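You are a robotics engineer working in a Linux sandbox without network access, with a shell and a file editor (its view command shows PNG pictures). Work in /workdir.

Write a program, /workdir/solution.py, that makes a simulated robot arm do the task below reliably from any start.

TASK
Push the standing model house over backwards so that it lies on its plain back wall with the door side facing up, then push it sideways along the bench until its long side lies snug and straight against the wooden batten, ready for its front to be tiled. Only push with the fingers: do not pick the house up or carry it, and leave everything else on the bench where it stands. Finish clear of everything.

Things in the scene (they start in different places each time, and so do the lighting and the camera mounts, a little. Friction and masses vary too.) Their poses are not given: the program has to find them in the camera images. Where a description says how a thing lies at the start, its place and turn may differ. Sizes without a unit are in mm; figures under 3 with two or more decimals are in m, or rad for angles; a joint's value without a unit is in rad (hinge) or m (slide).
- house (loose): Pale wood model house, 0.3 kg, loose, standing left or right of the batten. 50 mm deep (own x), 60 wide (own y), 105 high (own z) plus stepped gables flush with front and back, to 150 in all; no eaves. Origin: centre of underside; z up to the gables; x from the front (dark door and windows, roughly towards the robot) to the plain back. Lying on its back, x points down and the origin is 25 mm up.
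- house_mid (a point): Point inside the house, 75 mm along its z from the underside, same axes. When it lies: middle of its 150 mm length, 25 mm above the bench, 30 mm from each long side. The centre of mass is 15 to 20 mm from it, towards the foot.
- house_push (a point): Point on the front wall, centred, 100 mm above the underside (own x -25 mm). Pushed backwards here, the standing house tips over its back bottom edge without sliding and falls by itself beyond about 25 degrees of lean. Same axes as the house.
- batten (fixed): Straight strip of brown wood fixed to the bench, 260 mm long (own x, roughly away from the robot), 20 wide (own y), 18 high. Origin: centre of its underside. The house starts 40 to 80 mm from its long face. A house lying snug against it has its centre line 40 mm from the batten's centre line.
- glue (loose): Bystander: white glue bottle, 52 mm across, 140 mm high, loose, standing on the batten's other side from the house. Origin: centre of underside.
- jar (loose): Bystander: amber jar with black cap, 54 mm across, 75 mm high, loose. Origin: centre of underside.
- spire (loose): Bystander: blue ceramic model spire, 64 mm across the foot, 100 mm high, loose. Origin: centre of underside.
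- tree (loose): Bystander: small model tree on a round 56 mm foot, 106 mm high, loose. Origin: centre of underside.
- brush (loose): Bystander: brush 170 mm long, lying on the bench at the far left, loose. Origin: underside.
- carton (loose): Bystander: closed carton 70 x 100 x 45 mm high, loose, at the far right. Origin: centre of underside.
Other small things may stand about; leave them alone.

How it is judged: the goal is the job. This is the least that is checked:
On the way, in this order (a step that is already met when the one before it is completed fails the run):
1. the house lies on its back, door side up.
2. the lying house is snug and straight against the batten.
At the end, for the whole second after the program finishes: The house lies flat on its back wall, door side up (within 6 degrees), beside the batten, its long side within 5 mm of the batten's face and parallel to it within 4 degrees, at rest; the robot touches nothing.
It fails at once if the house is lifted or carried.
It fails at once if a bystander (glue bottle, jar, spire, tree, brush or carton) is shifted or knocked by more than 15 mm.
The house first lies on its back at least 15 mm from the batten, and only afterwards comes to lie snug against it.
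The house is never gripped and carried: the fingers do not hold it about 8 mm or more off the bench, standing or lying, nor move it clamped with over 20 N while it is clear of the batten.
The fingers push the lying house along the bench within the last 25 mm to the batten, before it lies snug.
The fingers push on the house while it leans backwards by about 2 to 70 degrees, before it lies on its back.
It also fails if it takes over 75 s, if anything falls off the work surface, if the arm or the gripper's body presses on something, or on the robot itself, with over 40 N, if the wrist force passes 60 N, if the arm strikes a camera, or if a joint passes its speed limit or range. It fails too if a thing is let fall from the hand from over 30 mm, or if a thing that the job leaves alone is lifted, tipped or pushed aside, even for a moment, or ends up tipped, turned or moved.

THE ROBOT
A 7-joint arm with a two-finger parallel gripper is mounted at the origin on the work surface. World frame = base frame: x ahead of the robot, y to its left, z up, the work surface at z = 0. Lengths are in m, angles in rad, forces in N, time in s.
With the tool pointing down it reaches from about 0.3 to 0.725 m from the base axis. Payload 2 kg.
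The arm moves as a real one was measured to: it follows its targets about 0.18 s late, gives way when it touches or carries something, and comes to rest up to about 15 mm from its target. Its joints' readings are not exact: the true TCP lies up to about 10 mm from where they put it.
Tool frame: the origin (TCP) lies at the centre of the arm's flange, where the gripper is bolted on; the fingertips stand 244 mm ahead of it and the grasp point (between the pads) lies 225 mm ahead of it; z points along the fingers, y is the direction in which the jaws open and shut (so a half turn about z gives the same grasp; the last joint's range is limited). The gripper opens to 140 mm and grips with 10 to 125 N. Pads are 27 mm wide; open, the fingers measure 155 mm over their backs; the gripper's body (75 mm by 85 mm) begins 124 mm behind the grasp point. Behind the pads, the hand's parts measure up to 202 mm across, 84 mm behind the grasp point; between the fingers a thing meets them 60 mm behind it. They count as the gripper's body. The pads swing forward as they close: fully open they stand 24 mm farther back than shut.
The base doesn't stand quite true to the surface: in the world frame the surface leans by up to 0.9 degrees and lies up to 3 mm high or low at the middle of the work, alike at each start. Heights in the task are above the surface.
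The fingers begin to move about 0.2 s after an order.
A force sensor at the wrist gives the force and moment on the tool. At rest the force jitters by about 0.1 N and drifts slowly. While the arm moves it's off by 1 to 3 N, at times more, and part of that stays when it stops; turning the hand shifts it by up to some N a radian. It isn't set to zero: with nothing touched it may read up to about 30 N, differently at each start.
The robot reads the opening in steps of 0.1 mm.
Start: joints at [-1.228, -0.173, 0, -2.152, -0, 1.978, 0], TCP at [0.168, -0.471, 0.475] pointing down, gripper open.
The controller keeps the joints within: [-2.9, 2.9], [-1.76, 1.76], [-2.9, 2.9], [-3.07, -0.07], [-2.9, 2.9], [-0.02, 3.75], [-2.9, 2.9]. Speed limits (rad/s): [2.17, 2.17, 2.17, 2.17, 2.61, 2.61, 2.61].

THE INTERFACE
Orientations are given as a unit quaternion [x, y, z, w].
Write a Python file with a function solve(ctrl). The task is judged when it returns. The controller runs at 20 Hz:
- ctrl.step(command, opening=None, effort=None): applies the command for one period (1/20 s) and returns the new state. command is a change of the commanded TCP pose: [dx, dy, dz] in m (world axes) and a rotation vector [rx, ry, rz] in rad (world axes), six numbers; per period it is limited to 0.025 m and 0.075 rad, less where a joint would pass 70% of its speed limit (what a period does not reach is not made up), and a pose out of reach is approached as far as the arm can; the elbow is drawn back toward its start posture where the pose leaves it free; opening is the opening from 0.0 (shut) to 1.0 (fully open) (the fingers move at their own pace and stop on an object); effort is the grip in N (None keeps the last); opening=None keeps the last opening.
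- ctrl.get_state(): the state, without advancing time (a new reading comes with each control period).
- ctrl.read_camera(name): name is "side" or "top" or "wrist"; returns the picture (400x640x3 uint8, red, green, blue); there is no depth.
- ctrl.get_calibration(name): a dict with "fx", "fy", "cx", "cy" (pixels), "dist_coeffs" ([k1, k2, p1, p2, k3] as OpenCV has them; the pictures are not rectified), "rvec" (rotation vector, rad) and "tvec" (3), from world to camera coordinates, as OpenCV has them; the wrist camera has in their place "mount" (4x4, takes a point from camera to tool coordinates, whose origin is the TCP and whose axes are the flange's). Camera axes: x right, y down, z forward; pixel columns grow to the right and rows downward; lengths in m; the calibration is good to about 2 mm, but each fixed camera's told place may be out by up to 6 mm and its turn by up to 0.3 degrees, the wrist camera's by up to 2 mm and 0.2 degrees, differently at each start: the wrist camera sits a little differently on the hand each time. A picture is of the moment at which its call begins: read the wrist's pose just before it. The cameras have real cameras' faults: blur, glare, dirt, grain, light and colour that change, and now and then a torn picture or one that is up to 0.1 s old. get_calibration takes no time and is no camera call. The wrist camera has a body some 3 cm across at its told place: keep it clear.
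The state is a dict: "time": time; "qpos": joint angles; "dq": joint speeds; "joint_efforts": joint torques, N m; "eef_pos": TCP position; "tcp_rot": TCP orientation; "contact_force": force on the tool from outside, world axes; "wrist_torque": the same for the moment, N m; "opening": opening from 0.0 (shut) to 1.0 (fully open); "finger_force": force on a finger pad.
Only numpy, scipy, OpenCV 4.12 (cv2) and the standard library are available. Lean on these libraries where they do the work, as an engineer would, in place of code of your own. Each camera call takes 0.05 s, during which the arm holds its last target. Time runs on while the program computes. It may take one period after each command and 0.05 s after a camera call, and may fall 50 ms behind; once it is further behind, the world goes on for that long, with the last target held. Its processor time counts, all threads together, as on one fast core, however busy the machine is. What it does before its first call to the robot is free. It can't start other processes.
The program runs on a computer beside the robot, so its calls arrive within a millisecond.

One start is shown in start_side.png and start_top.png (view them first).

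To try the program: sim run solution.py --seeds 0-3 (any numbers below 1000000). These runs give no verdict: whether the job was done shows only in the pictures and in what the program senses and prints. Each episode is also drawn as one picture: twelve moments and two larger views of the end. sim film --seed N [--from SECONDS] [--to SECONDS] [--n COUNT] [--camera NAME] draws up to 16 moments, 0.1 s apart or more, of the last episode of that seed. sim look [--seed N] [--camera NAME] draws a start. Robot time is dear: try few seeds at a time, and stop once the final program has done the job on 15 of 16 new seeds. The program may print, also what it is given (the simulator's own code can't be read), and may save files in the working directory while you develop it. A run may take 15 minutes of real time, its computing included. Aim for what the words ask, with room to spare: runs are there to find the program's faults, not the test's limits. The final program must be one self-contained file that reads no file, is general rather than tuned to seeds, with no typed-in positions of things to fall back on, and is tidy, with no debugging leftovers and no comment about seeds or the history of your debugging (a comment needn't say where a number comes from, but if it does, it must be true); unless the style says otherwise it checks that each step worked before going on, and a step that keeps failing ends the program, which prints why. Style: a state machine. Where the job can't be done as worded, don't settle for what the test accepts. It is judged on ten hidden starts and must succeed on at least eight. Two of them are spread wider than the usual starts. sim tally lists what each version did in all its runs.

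View /workdir/start_side.png

View /workdir/start_top.png

```bash
cd /workdir; ls -la; sim --help; sim run --help; sim look --help; sim film --help; python3 -c "import sys,scipy,cv2;print(sys.version,scipy.__version__,cv2.__version__)"; nproc
```

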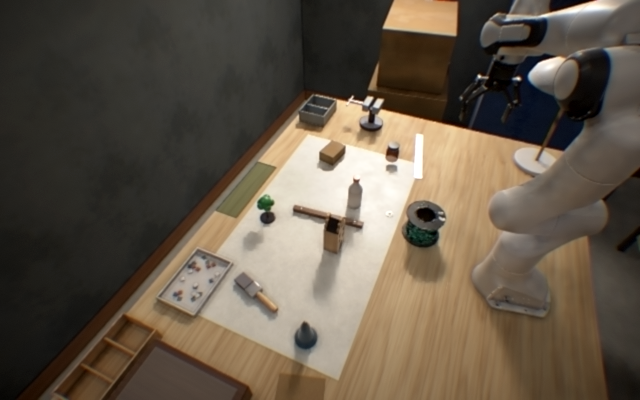

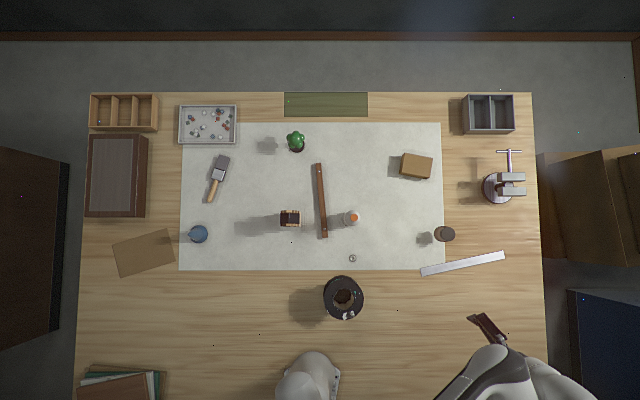

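```text
total 664
drwxr-xr-x  3 agent agent   4096 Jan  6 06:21 .
drwxr-xr-x 23 root  root    4096 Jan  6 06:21 ..
drwxr-xr-x  2 agent agent   4096 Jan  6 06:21 pics
-rw-r--r--  1 agent agent 294593 Jan  1  1970 start_side.png
-rw-r--r--  1 agent agent 370135 Jan  1  1970 start_top.png
usage: sim [-h] {run,look,film,tally} ...

positional arguments:
  {run,look,film,tally}

options:
  -h, --help            show this help message and exit
usage: sim run [-h] [--seeds SEEDS] [--film] program

positional arguments:
  program

options:
  -h, --help     show this help message and exit
  --seeds SEEDS
  --film
usage: sim look [-h] [--seed SEED] [--camera CAMERA]

options:
  -h, --help       show this help message and exit
  --seed SEED
  --camera CAMERA
usage: sim film [-h] [--seed SEED] [--from START] [--to STOP] [--n N]
                [--camera CAMERA]

options:
  -h, --help       show this help message and exit
  --seed SEED
  --from START
  --to STOP
  --n N
  --camera CAMERA
3.13.15 (main, Aug  5 2026, 12:25:43) [GCC 15.3.0] 1.16.1 4.12.0
4
```

```bash
cd /workdir; for s in 0 1 2 3 4 5; do sim look --seed $s --camera top; done; sim look --seed 0 --camera wrist; sim look --seed 0; ls pics; sim tally
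```

```text
picture: /workdir/pics/look_1.png
picture: /workdir/pics/look_2.png
picture: /workdir/pics/look_3.png
picture: /workdir/pics/look_4.png
picture: /workdir/pics/look_5.png
picture: /workdir/pics/look_6.png
picture: /workdir/pics/look_7.png
picture: /workdir/pics/look_8.png
look_1.png
look_2.png
look_3.png
look_4.png
look_5.png
look_6.png
look_7.png
look_8.png
no runs yet
```

```bash
cd /workdir; python3 -c "
import cv2,numpy as np
ims=[cv2.imread(f'pics/look_{i}.png') for i in range(1,9)]
print([i.shape for i in ims])
c=[cv2.resize(i[90:330,160:480],None,fx=2,fy=2,interpolation=cv2.INTER_CUBIC) for i in ims[:6]]
cv2.imwrite('m.png',np.vstack([np.hstack(c[:3]),np.hstack(c[3:])]))"
```

View /workdir/m.png

View /workdir/pics/look_7.png

```text
[(400, 640, 3), (400, 640, 3), (400, 640, 3), (400, 640, 3), (400, 640, 3), (400, 640, 3), (400, 640, 3), (400, 640, 3)]
```

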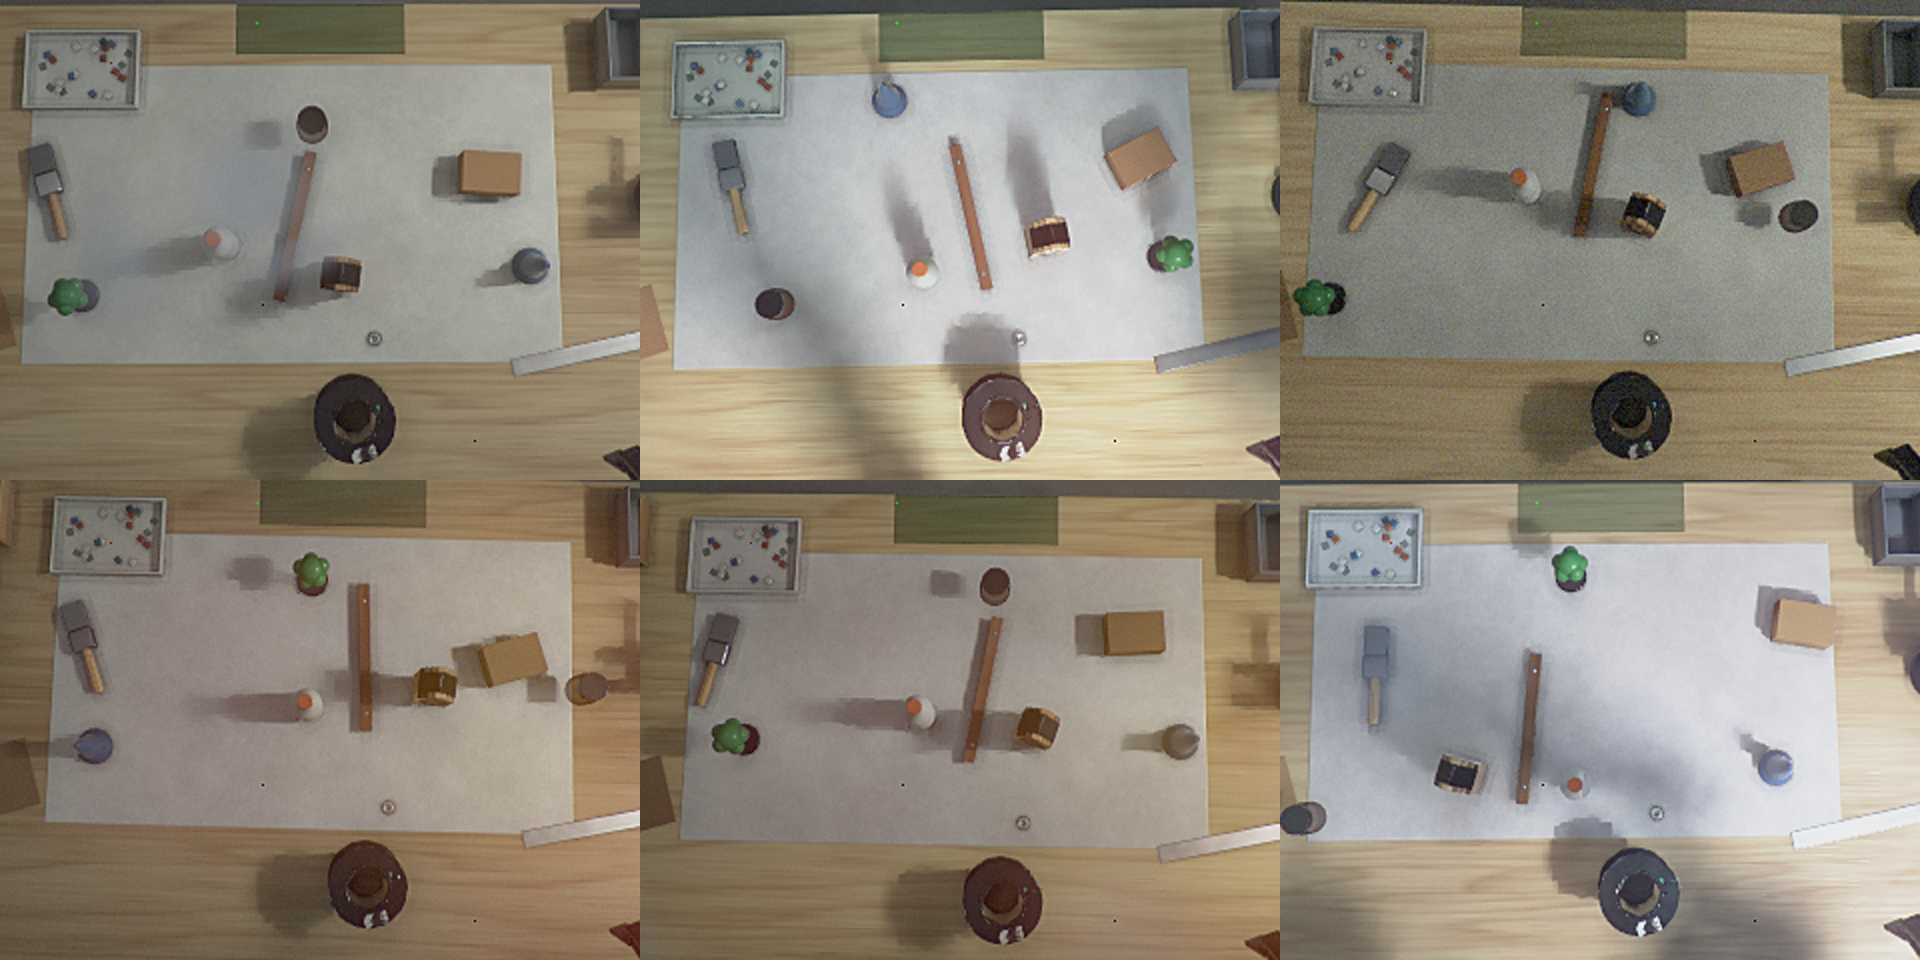

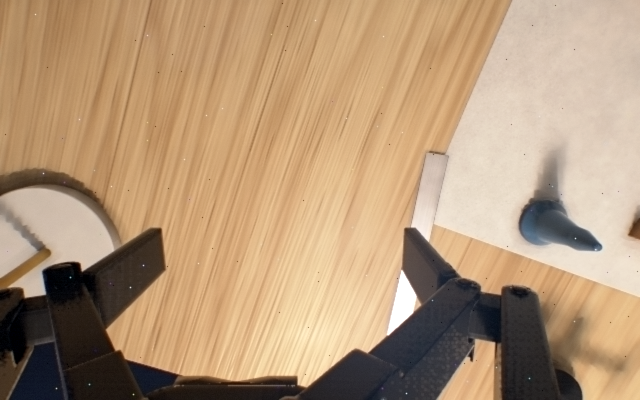

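```bash
cd /workdir; mkdir -p d; cat > probe.py <<'E'
import numpy as np, cv2, pickle, time, os
from scipy.spatial.transform import Rotation as R
def solve(ctrl):
    np.set_printoptions(precision=4,suppress=True)
    s=ctrl.get_state(); print(s)
    cal={n:ctrl.get_calibration(n) for n in ('top','side','wrist')}
    print(cal)
    print(R.from_quat(s['tcp_rot']).as_matrix())
    ims={n:ctrl.read_camera(n) for n in cal}
    pickle.dump((s,cal,ims),open('d/probe.pkl','wb'))
E
sim run probe.py --seeds 0
```

```text
seed 0: ran (1.45 s)
  peaks (forces smoothed over 0.04 s; joint_speed as a share of its limit): {'wrist_N': 0.08, 'joint_speed': 0.0}
  printed:
    {'time': 0.0, 'qpos': array([-1.228 , -0.1744,  0.0001, -2.1507,  0.    ,  1.9781,  0.    ]), 'dq': array([-0.0019, -0.0007, -0.0014, -0.0001,  0.0008,  0.0024,  0.0002]), 'joint_efforts': array([ -0.0896, -24.8104,  -0.2653,  23.7383,   0.6624,   2.5399,
             0.1388]), 'eef_pos': array([ 0.1681, -0.4709,  0.476 ]), 'tcp_rot': array([ 0.8174, -0.5761,  0.0007,  0.0005]), 'contact_force': array([  5.7691,  11.1548, -18.6885]), 'wrist_torque': array([ 0.354 , -0.0054,  0.1048]), 'finger_force': 0.0, 'opening': 1.0}
    {'top': {'fx': 366.35, 'fy': 366.46, 'cx': 321.98, 'cy': 193.03, 'dist_coeffs': array([-0.0326,  0.0369, -0.0002, -0.0002, -0.0128]), 'rvec': array([ 2.1461, -2.1637,  0.1122]), 'tvec': array([-0.0508,  0.6068,  1.1961])}, 'side': {'fx': 355.4888888888889, 'fy': 355.4888888888889, 'cx': 319.5, 'cy': 199.5, 'dist_coeffs': array([-0.05,  0.06,  0.  ,  0.  ,  0.  ]), 'rvec': array([ 0.5582, -2.7362,  1.1058]), 'tvec': array([0.5318, 0.263 , 1.0767])}, 'wrist': {'fx': 360.14444444444445, 'fy': 361.9222222222223, 'cx': 319.5, 'cy': 199.5, 'dist_coeffs': array([-0.048,  0.06 ,  0.   ,  0.   ,  0.   ]), 'mount': array([[-0.0008,  0.9757,  0.2192, -0.0726],
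           [-1.    , -0.0008,  0.0001, -0.0233],
           [ 0.0003, -0.2192,  0.9757,  0.018 ],
           [ 0.    ,  0.    ,  0.    ,  1.    ]])}}
    [[ 0.3361 -0.9418  0.0006]
     [-0.9418 -0.3361 -0.0016]
     [ 0.0017  0.     -1.    ]]
1 run
```

```bash
cd /workdir; time (for s in $(seq 6 41); do f=$(sim look --seed $s --camera top | awk '{print $2}'); cp $f d/top_$s.png; done); for s in 0 1 2 3 4 5; do cp pics/look_$((s+1)).png d/top_$s.png; done
python3 -c "
import cv2,numpy as np
for k in range(2):
  c=[cv2.resize(cv2.imread(f'd/top_{i}.png')[110:310,160:480],None,fx=1.5,fy=1.5,interpolation=cv2.INTER_CUBIC) for i in range(6+18*k,24+18*k)]
  for i,x in enumerate(c): cv2.putText(x,str(6+18*k+i),(5,290),0,0.7,(0,0,255),2)
  c+=[c[0]*0]*2
  cv2.imwrite(f'm{k}.png',np.vstack([np.hstack(c[4*j:4*j+4]) for j in range(5)]))"
```

View /workdir/m0.png

View /workdir/m1.png

```text

real	2m58.002s
user	0m2.100s
sys	0m0.926s
```

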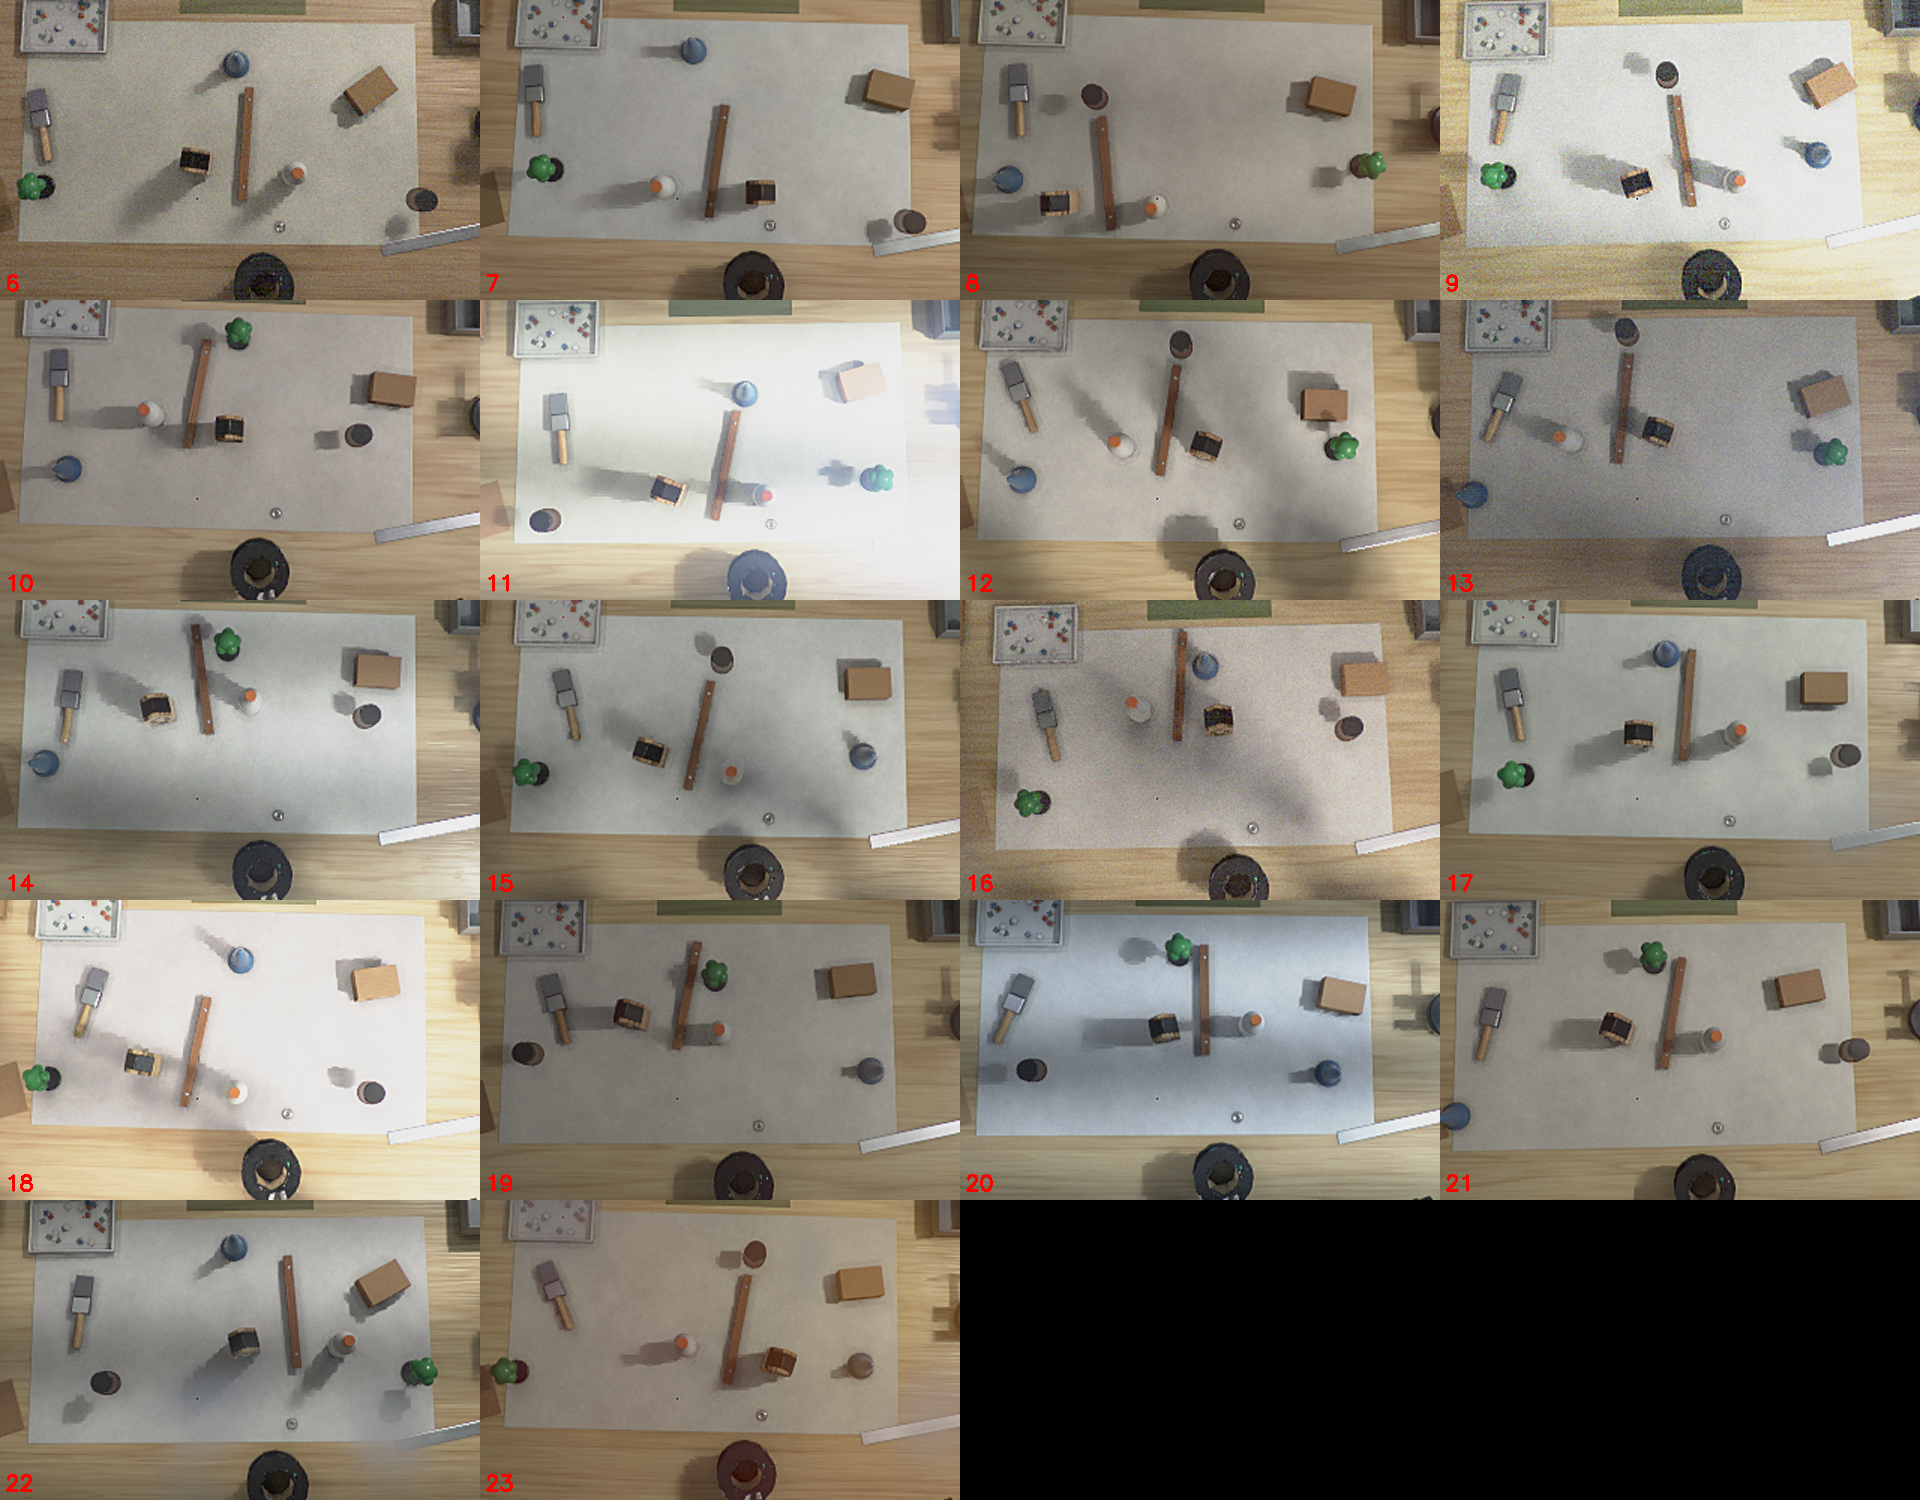

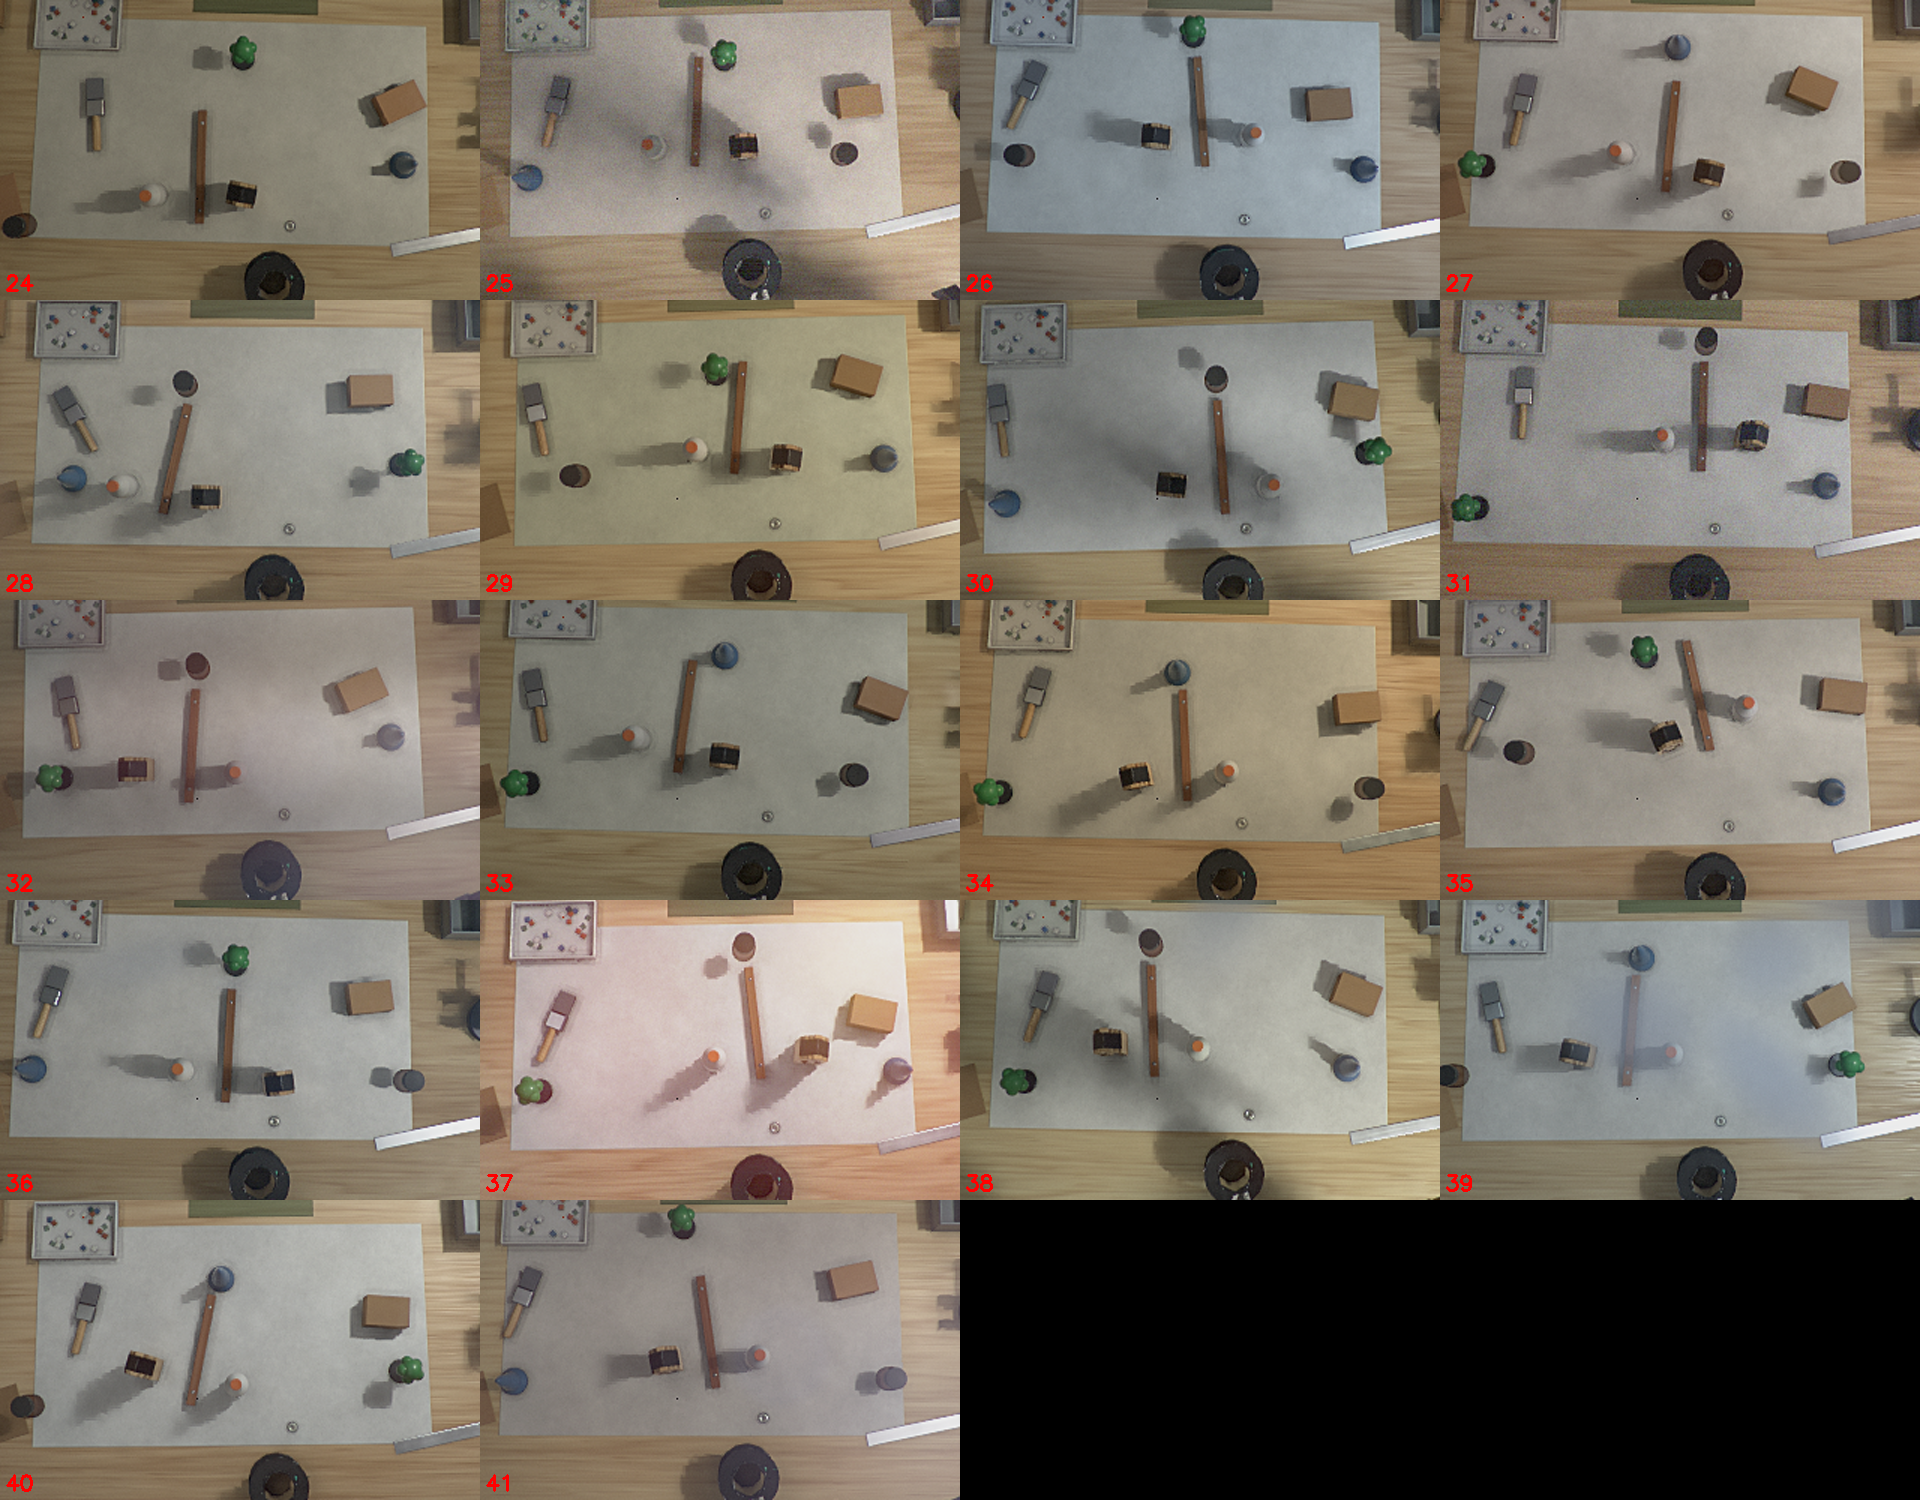

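```bash
cd /workdir; cat > rect.py <<'E'
import pickle,cv2,numpy as np,sys
s,cal,ims=pickle.load(open('d/probe.pkl','rb'))
for n in('top','side'):
    c=cal[n];Rm=cv2.Rodrigues(c['rvec'])[0];print(n,-Rm.T@c['tvec'])
c=cal['top'];K=np.array([[c['fx'],0,c['cx']],[0,c['fy'],c['cy']],[0,0,1]])
xs=np.arange(0.95,0.25,-0.001);ys=np.arange(0.3,-0.3,-0.001)
X,Y=np.meshgrid(xs,ys,indexing='ij')
uv=cv2.projectPoints(np.c_[X.ravel(),Y.ravel(),0*X.ravel()],c['rvec'],c['tvec'],K,c['dist_coeffs'])[0].reshape(*X.shape,2).astype('f4')
o=[]
for k in (16,17,20,21,2,35):
    im=cv2.remap(cv2.imread(f'd/top_{k}.png'),uv,None,cv2.INTER_CUBIC)
    for x in np.arange(.3,.95,.1):
        r=int((0.95-x)*1000);cv2.line(im,(0,r),(600,r),(255,0,0),1);cv2.putText(im,f'{x:.1f}',(0,r),0,.5,(0,0,255))
    o.append(im)
cv2.imwrite('m.png',np.vstack([np.hstack(o[:3]),np.hstack(o[3:])]))
E
python3 rect.py
```

View /workdir/m.png

```text
top [ 0.46247803 -0.07128467  1.25794587]
side [0.28379185 0.72345272 0.95258155]
```

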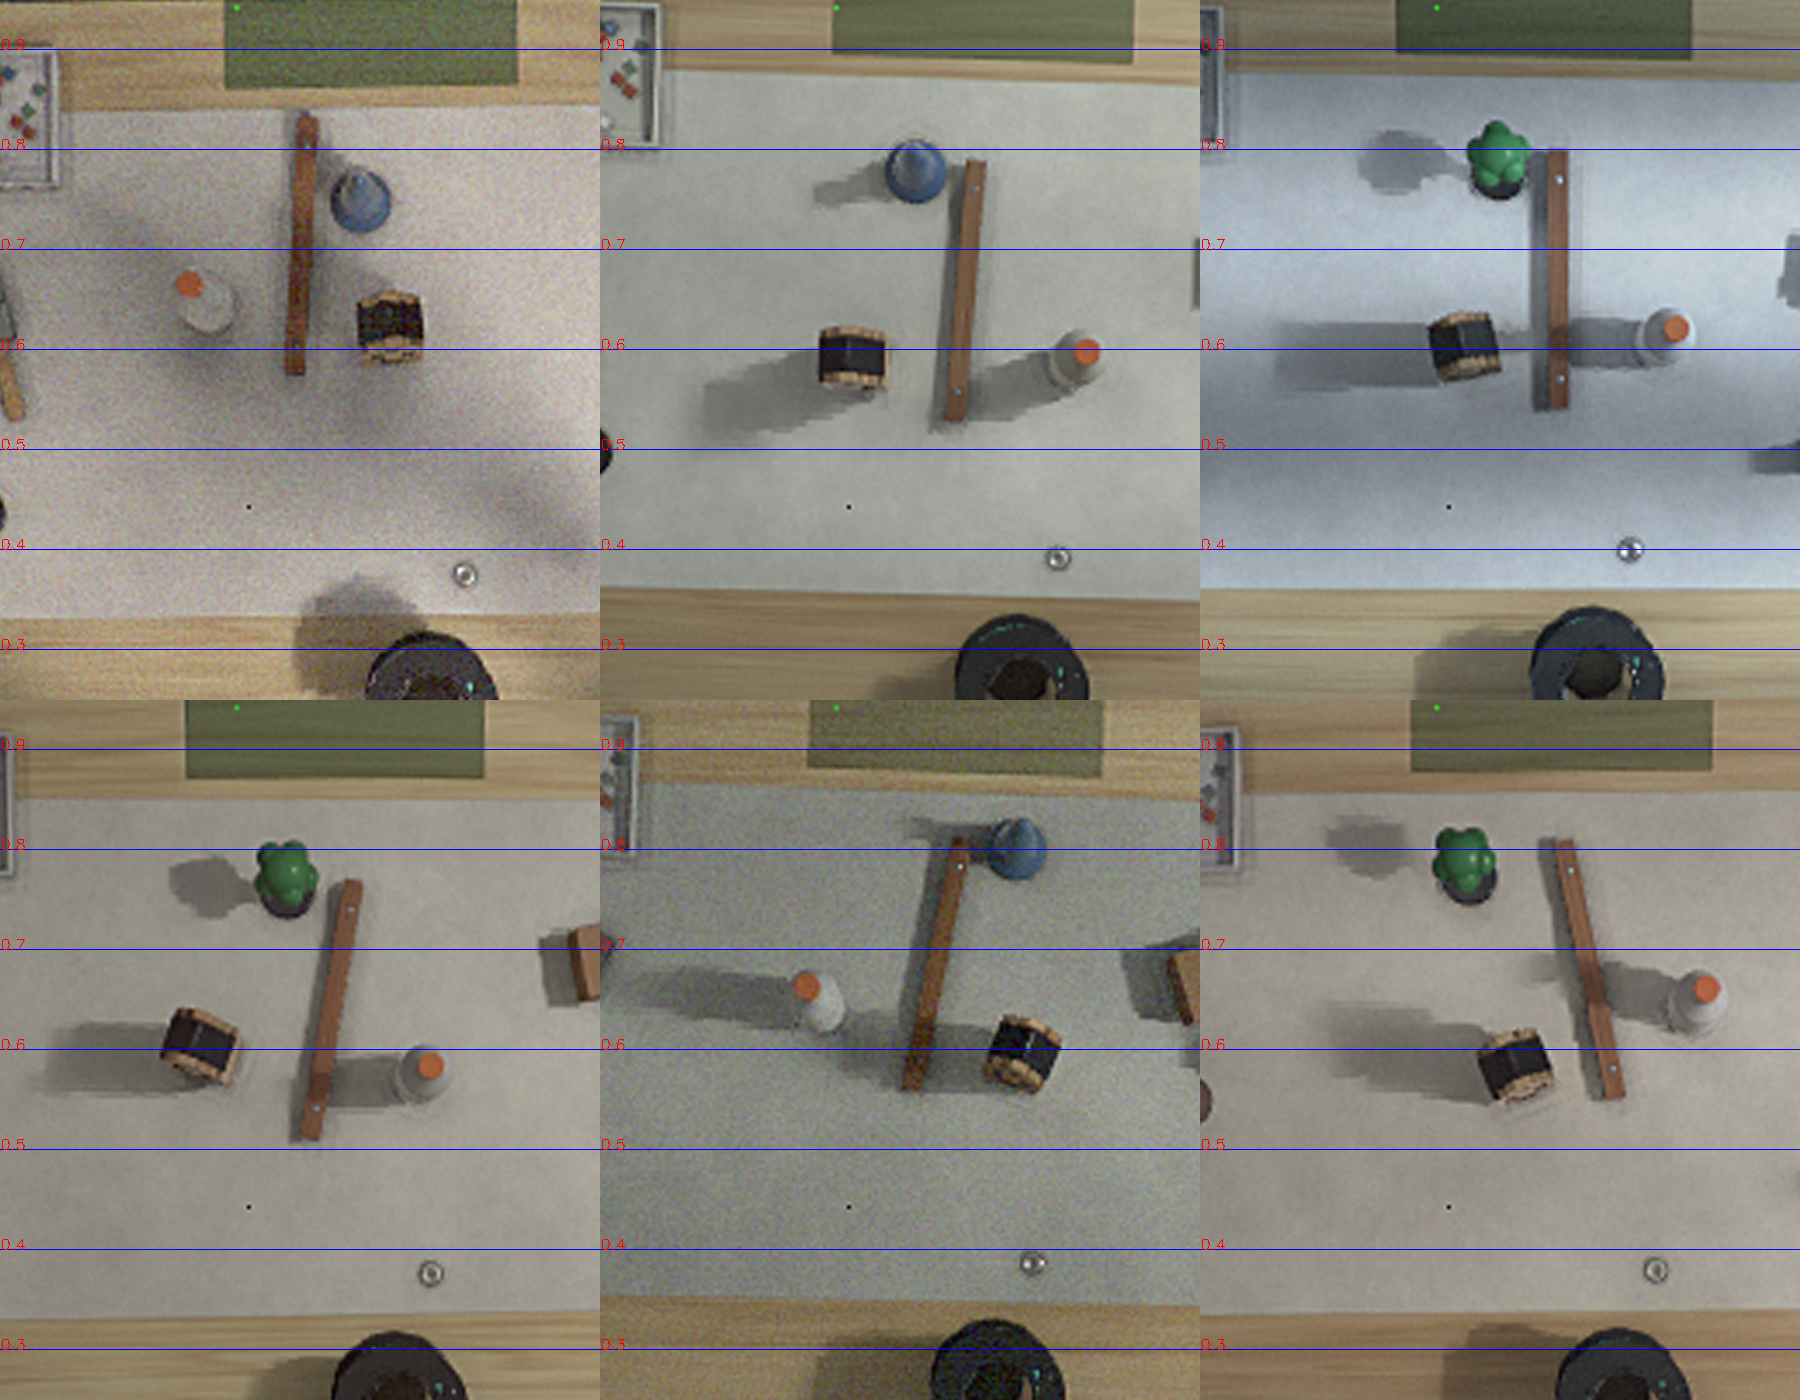

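```bash
cd /workdir; cat > b0.py <<'E'
import numpy as np, cv2
def proj(c,P):
    K=np.array([[c['fx'],0,c['cx']],[0,c['fy'],c['cy']],[0,0,1]])
    return cv2.projectPoints(P.reshape(-1,3),c['rvec'],c['tvec'],K,c['dist_coeffs'])[0].reshape(*P.shape[:-1],2)
def find_batten(im,c):
    res=.0025; n=320
    g=(np.arange(n)-n/2)*res
    X,Y=np.meshgrid(.6+g,g,indexing='ij')
    uv=proj(c,np.dstack([X,Y,0*X+.018])).astype('f4')
    L=np.log(cv2.remap(im,uv,None,cv2.INTER_LINEAR).astype('f4')+8)
    f=1.5*L[...,0]-L[...,1]-L[...,2]
    best=(-1,)
    for a in np.arange(-40,40.1,1.):
        M=cv2.getRotationMatrix2D((n/2,n/2),a,1)
        w=cv2.blur(cv2.warpAffine(f,M,(n,n),flags=cv2.INTER_LINEAR|cv2.WARP_INVERSE_MAP,borderMode=cv2.BORDER_REPLICATE),(5,3))
        r=np.sqrt(np.clip(w-np.maximum(np.roll(w,9,1),np.roll(w,-9,1)),0,None))
        r=cv2.blur(r,(1,104),borderType=cv2.BORDER_CONSTANT)
        _,v,_,p=cv2.minMaxLoc(r)
        if v>best[0]:
            q=M@[p[0],p[1]-.5,1]; best=(v,.6+(q[1]-n/2)*res,(q[0]-n/2)*res,np.radians(a))
    return best
if __name__=='__main__':
    import pickle,time
    s,cal,ims=pickle.load(open('d/probe.pkl','rb'));o=[]
    for k in range(42):
        im=cv2.imread(f'd/top_{k}.png');t=time.time()
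        v,x,y,a=find_batten(im[...,::-1].copy(),cal['top']);print(k,np.round([v,x,y,np.degrees(a),time.time()-t],3))
        e=proj(cal['top'],np.array([[x+s*.13*np.cos(a),y+s*.13*np.sin(a),.018] for s in(-1,1)]))
        cv2.line(im,*[tuple(np.round(p).astype(int)) for p in e],(0,255,0),1);o.append(im[110:290,200:440])
    cv2.imwrite('m.png',np.vstack([np.hstack(o[7*j:7*j+7]) for j in range(6)]))
E
python3 b0.py
```

View /workdir/m.png

```text
0 [ 5.54e-01  5.77e-01 -6.00e-03 -1.10e+01  2.83e-01]
1 [ 0.957  0.595 -0.065 12.     0.242]
2 [  0.923   0.684  -0.034 -11.      0.226]
3 [ 0.849  0.661 -0.119  1.     0.231]
4 [  0.836   0.607  -0.082 -10.      0.219]
5 [ 0.81   0.539  0.074 -6.     0.222]
6 [ 0.884  0.567 -0.058 -4.     0.214]
7 [ 0.917  0.528 -0.038 -8.     0.208]
8 [0.833 0.503 0.167 7.    0.234]
9 [ 0.834  0.551 -0.053  9.     0.23 ]
10 [  0.794   0.684   0.054 -10.      0.208]
11 [  0.661   0.52   -0.057 -12.      0.216]
12 [  0.962   0.621   0.024 -10.      0.215]
13 [ 0.774  0.649  0.081 -5.     0.211]
14 [0.899 0.717 0.04  7.    0.211]
15 [  0.932   0.588   0.    -13.      0.185]
16 [ 9.53e-01  7.01e-01 -1.00e-03 -2.00e+00  1.90e-01]
17 [ 0.838  0.657 -0.062 -4.     0.228]
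18 [  0.838   0.551   0.055 -11.      0.199]
19 [  0.884   0.679   0.031 -11.      0.183]
20 [ 0.825  0.669 -0.055  0.     0.184]
21 [ 0.892  0.64  -0.029 -9.     0.179]
22 [ 0.899  0.64  -0.163  4.     0.21 ]
23 [  0.893   0.6    -0.084 -11.      0.202]
24 [ 0.915  0.517  0.044 -1.     0.205]
25 [ 0.834  0.641  0.007 -1.     0.192]
26 [ 0.861  0.64  -0.047  4.     0.201]
27 [ 0.875  0.584 -0.024 -5.     0.187]
28 [  0.816   0.536   0.101 -12.      0.184]
29 [ 0.885  0.627 -0.087 -3.     0.181]
30 [ 0.966  0.538 -0.095  4.     0.181]
31 [ 0.762  0.63  -0.096 -2.     0.198]
32 [ 0.825  0.565  0.064 -3.     0.185]
33 [ 0.943  0.631  0.034 -7.     0.196]
34 [ 0.869  0.564 -0.011  2.     0.184]
35 [ 0.803  0.676 -0.086 12.     0.204]
36 [ 0.893  0.563 -0.021 -3.     0.193]
37 [ 0.862  0.614 -0.122  6.     0.192]
38 [0.962 0.622 0.062 4.    0.205]
39 [ 0.448  0.599  0.065 -5.     0.206]
40 [  0.888   0.556   0.043 -10.      0.191]
41 [ 0.806  0.593 -0.016  8.     0.197]
```

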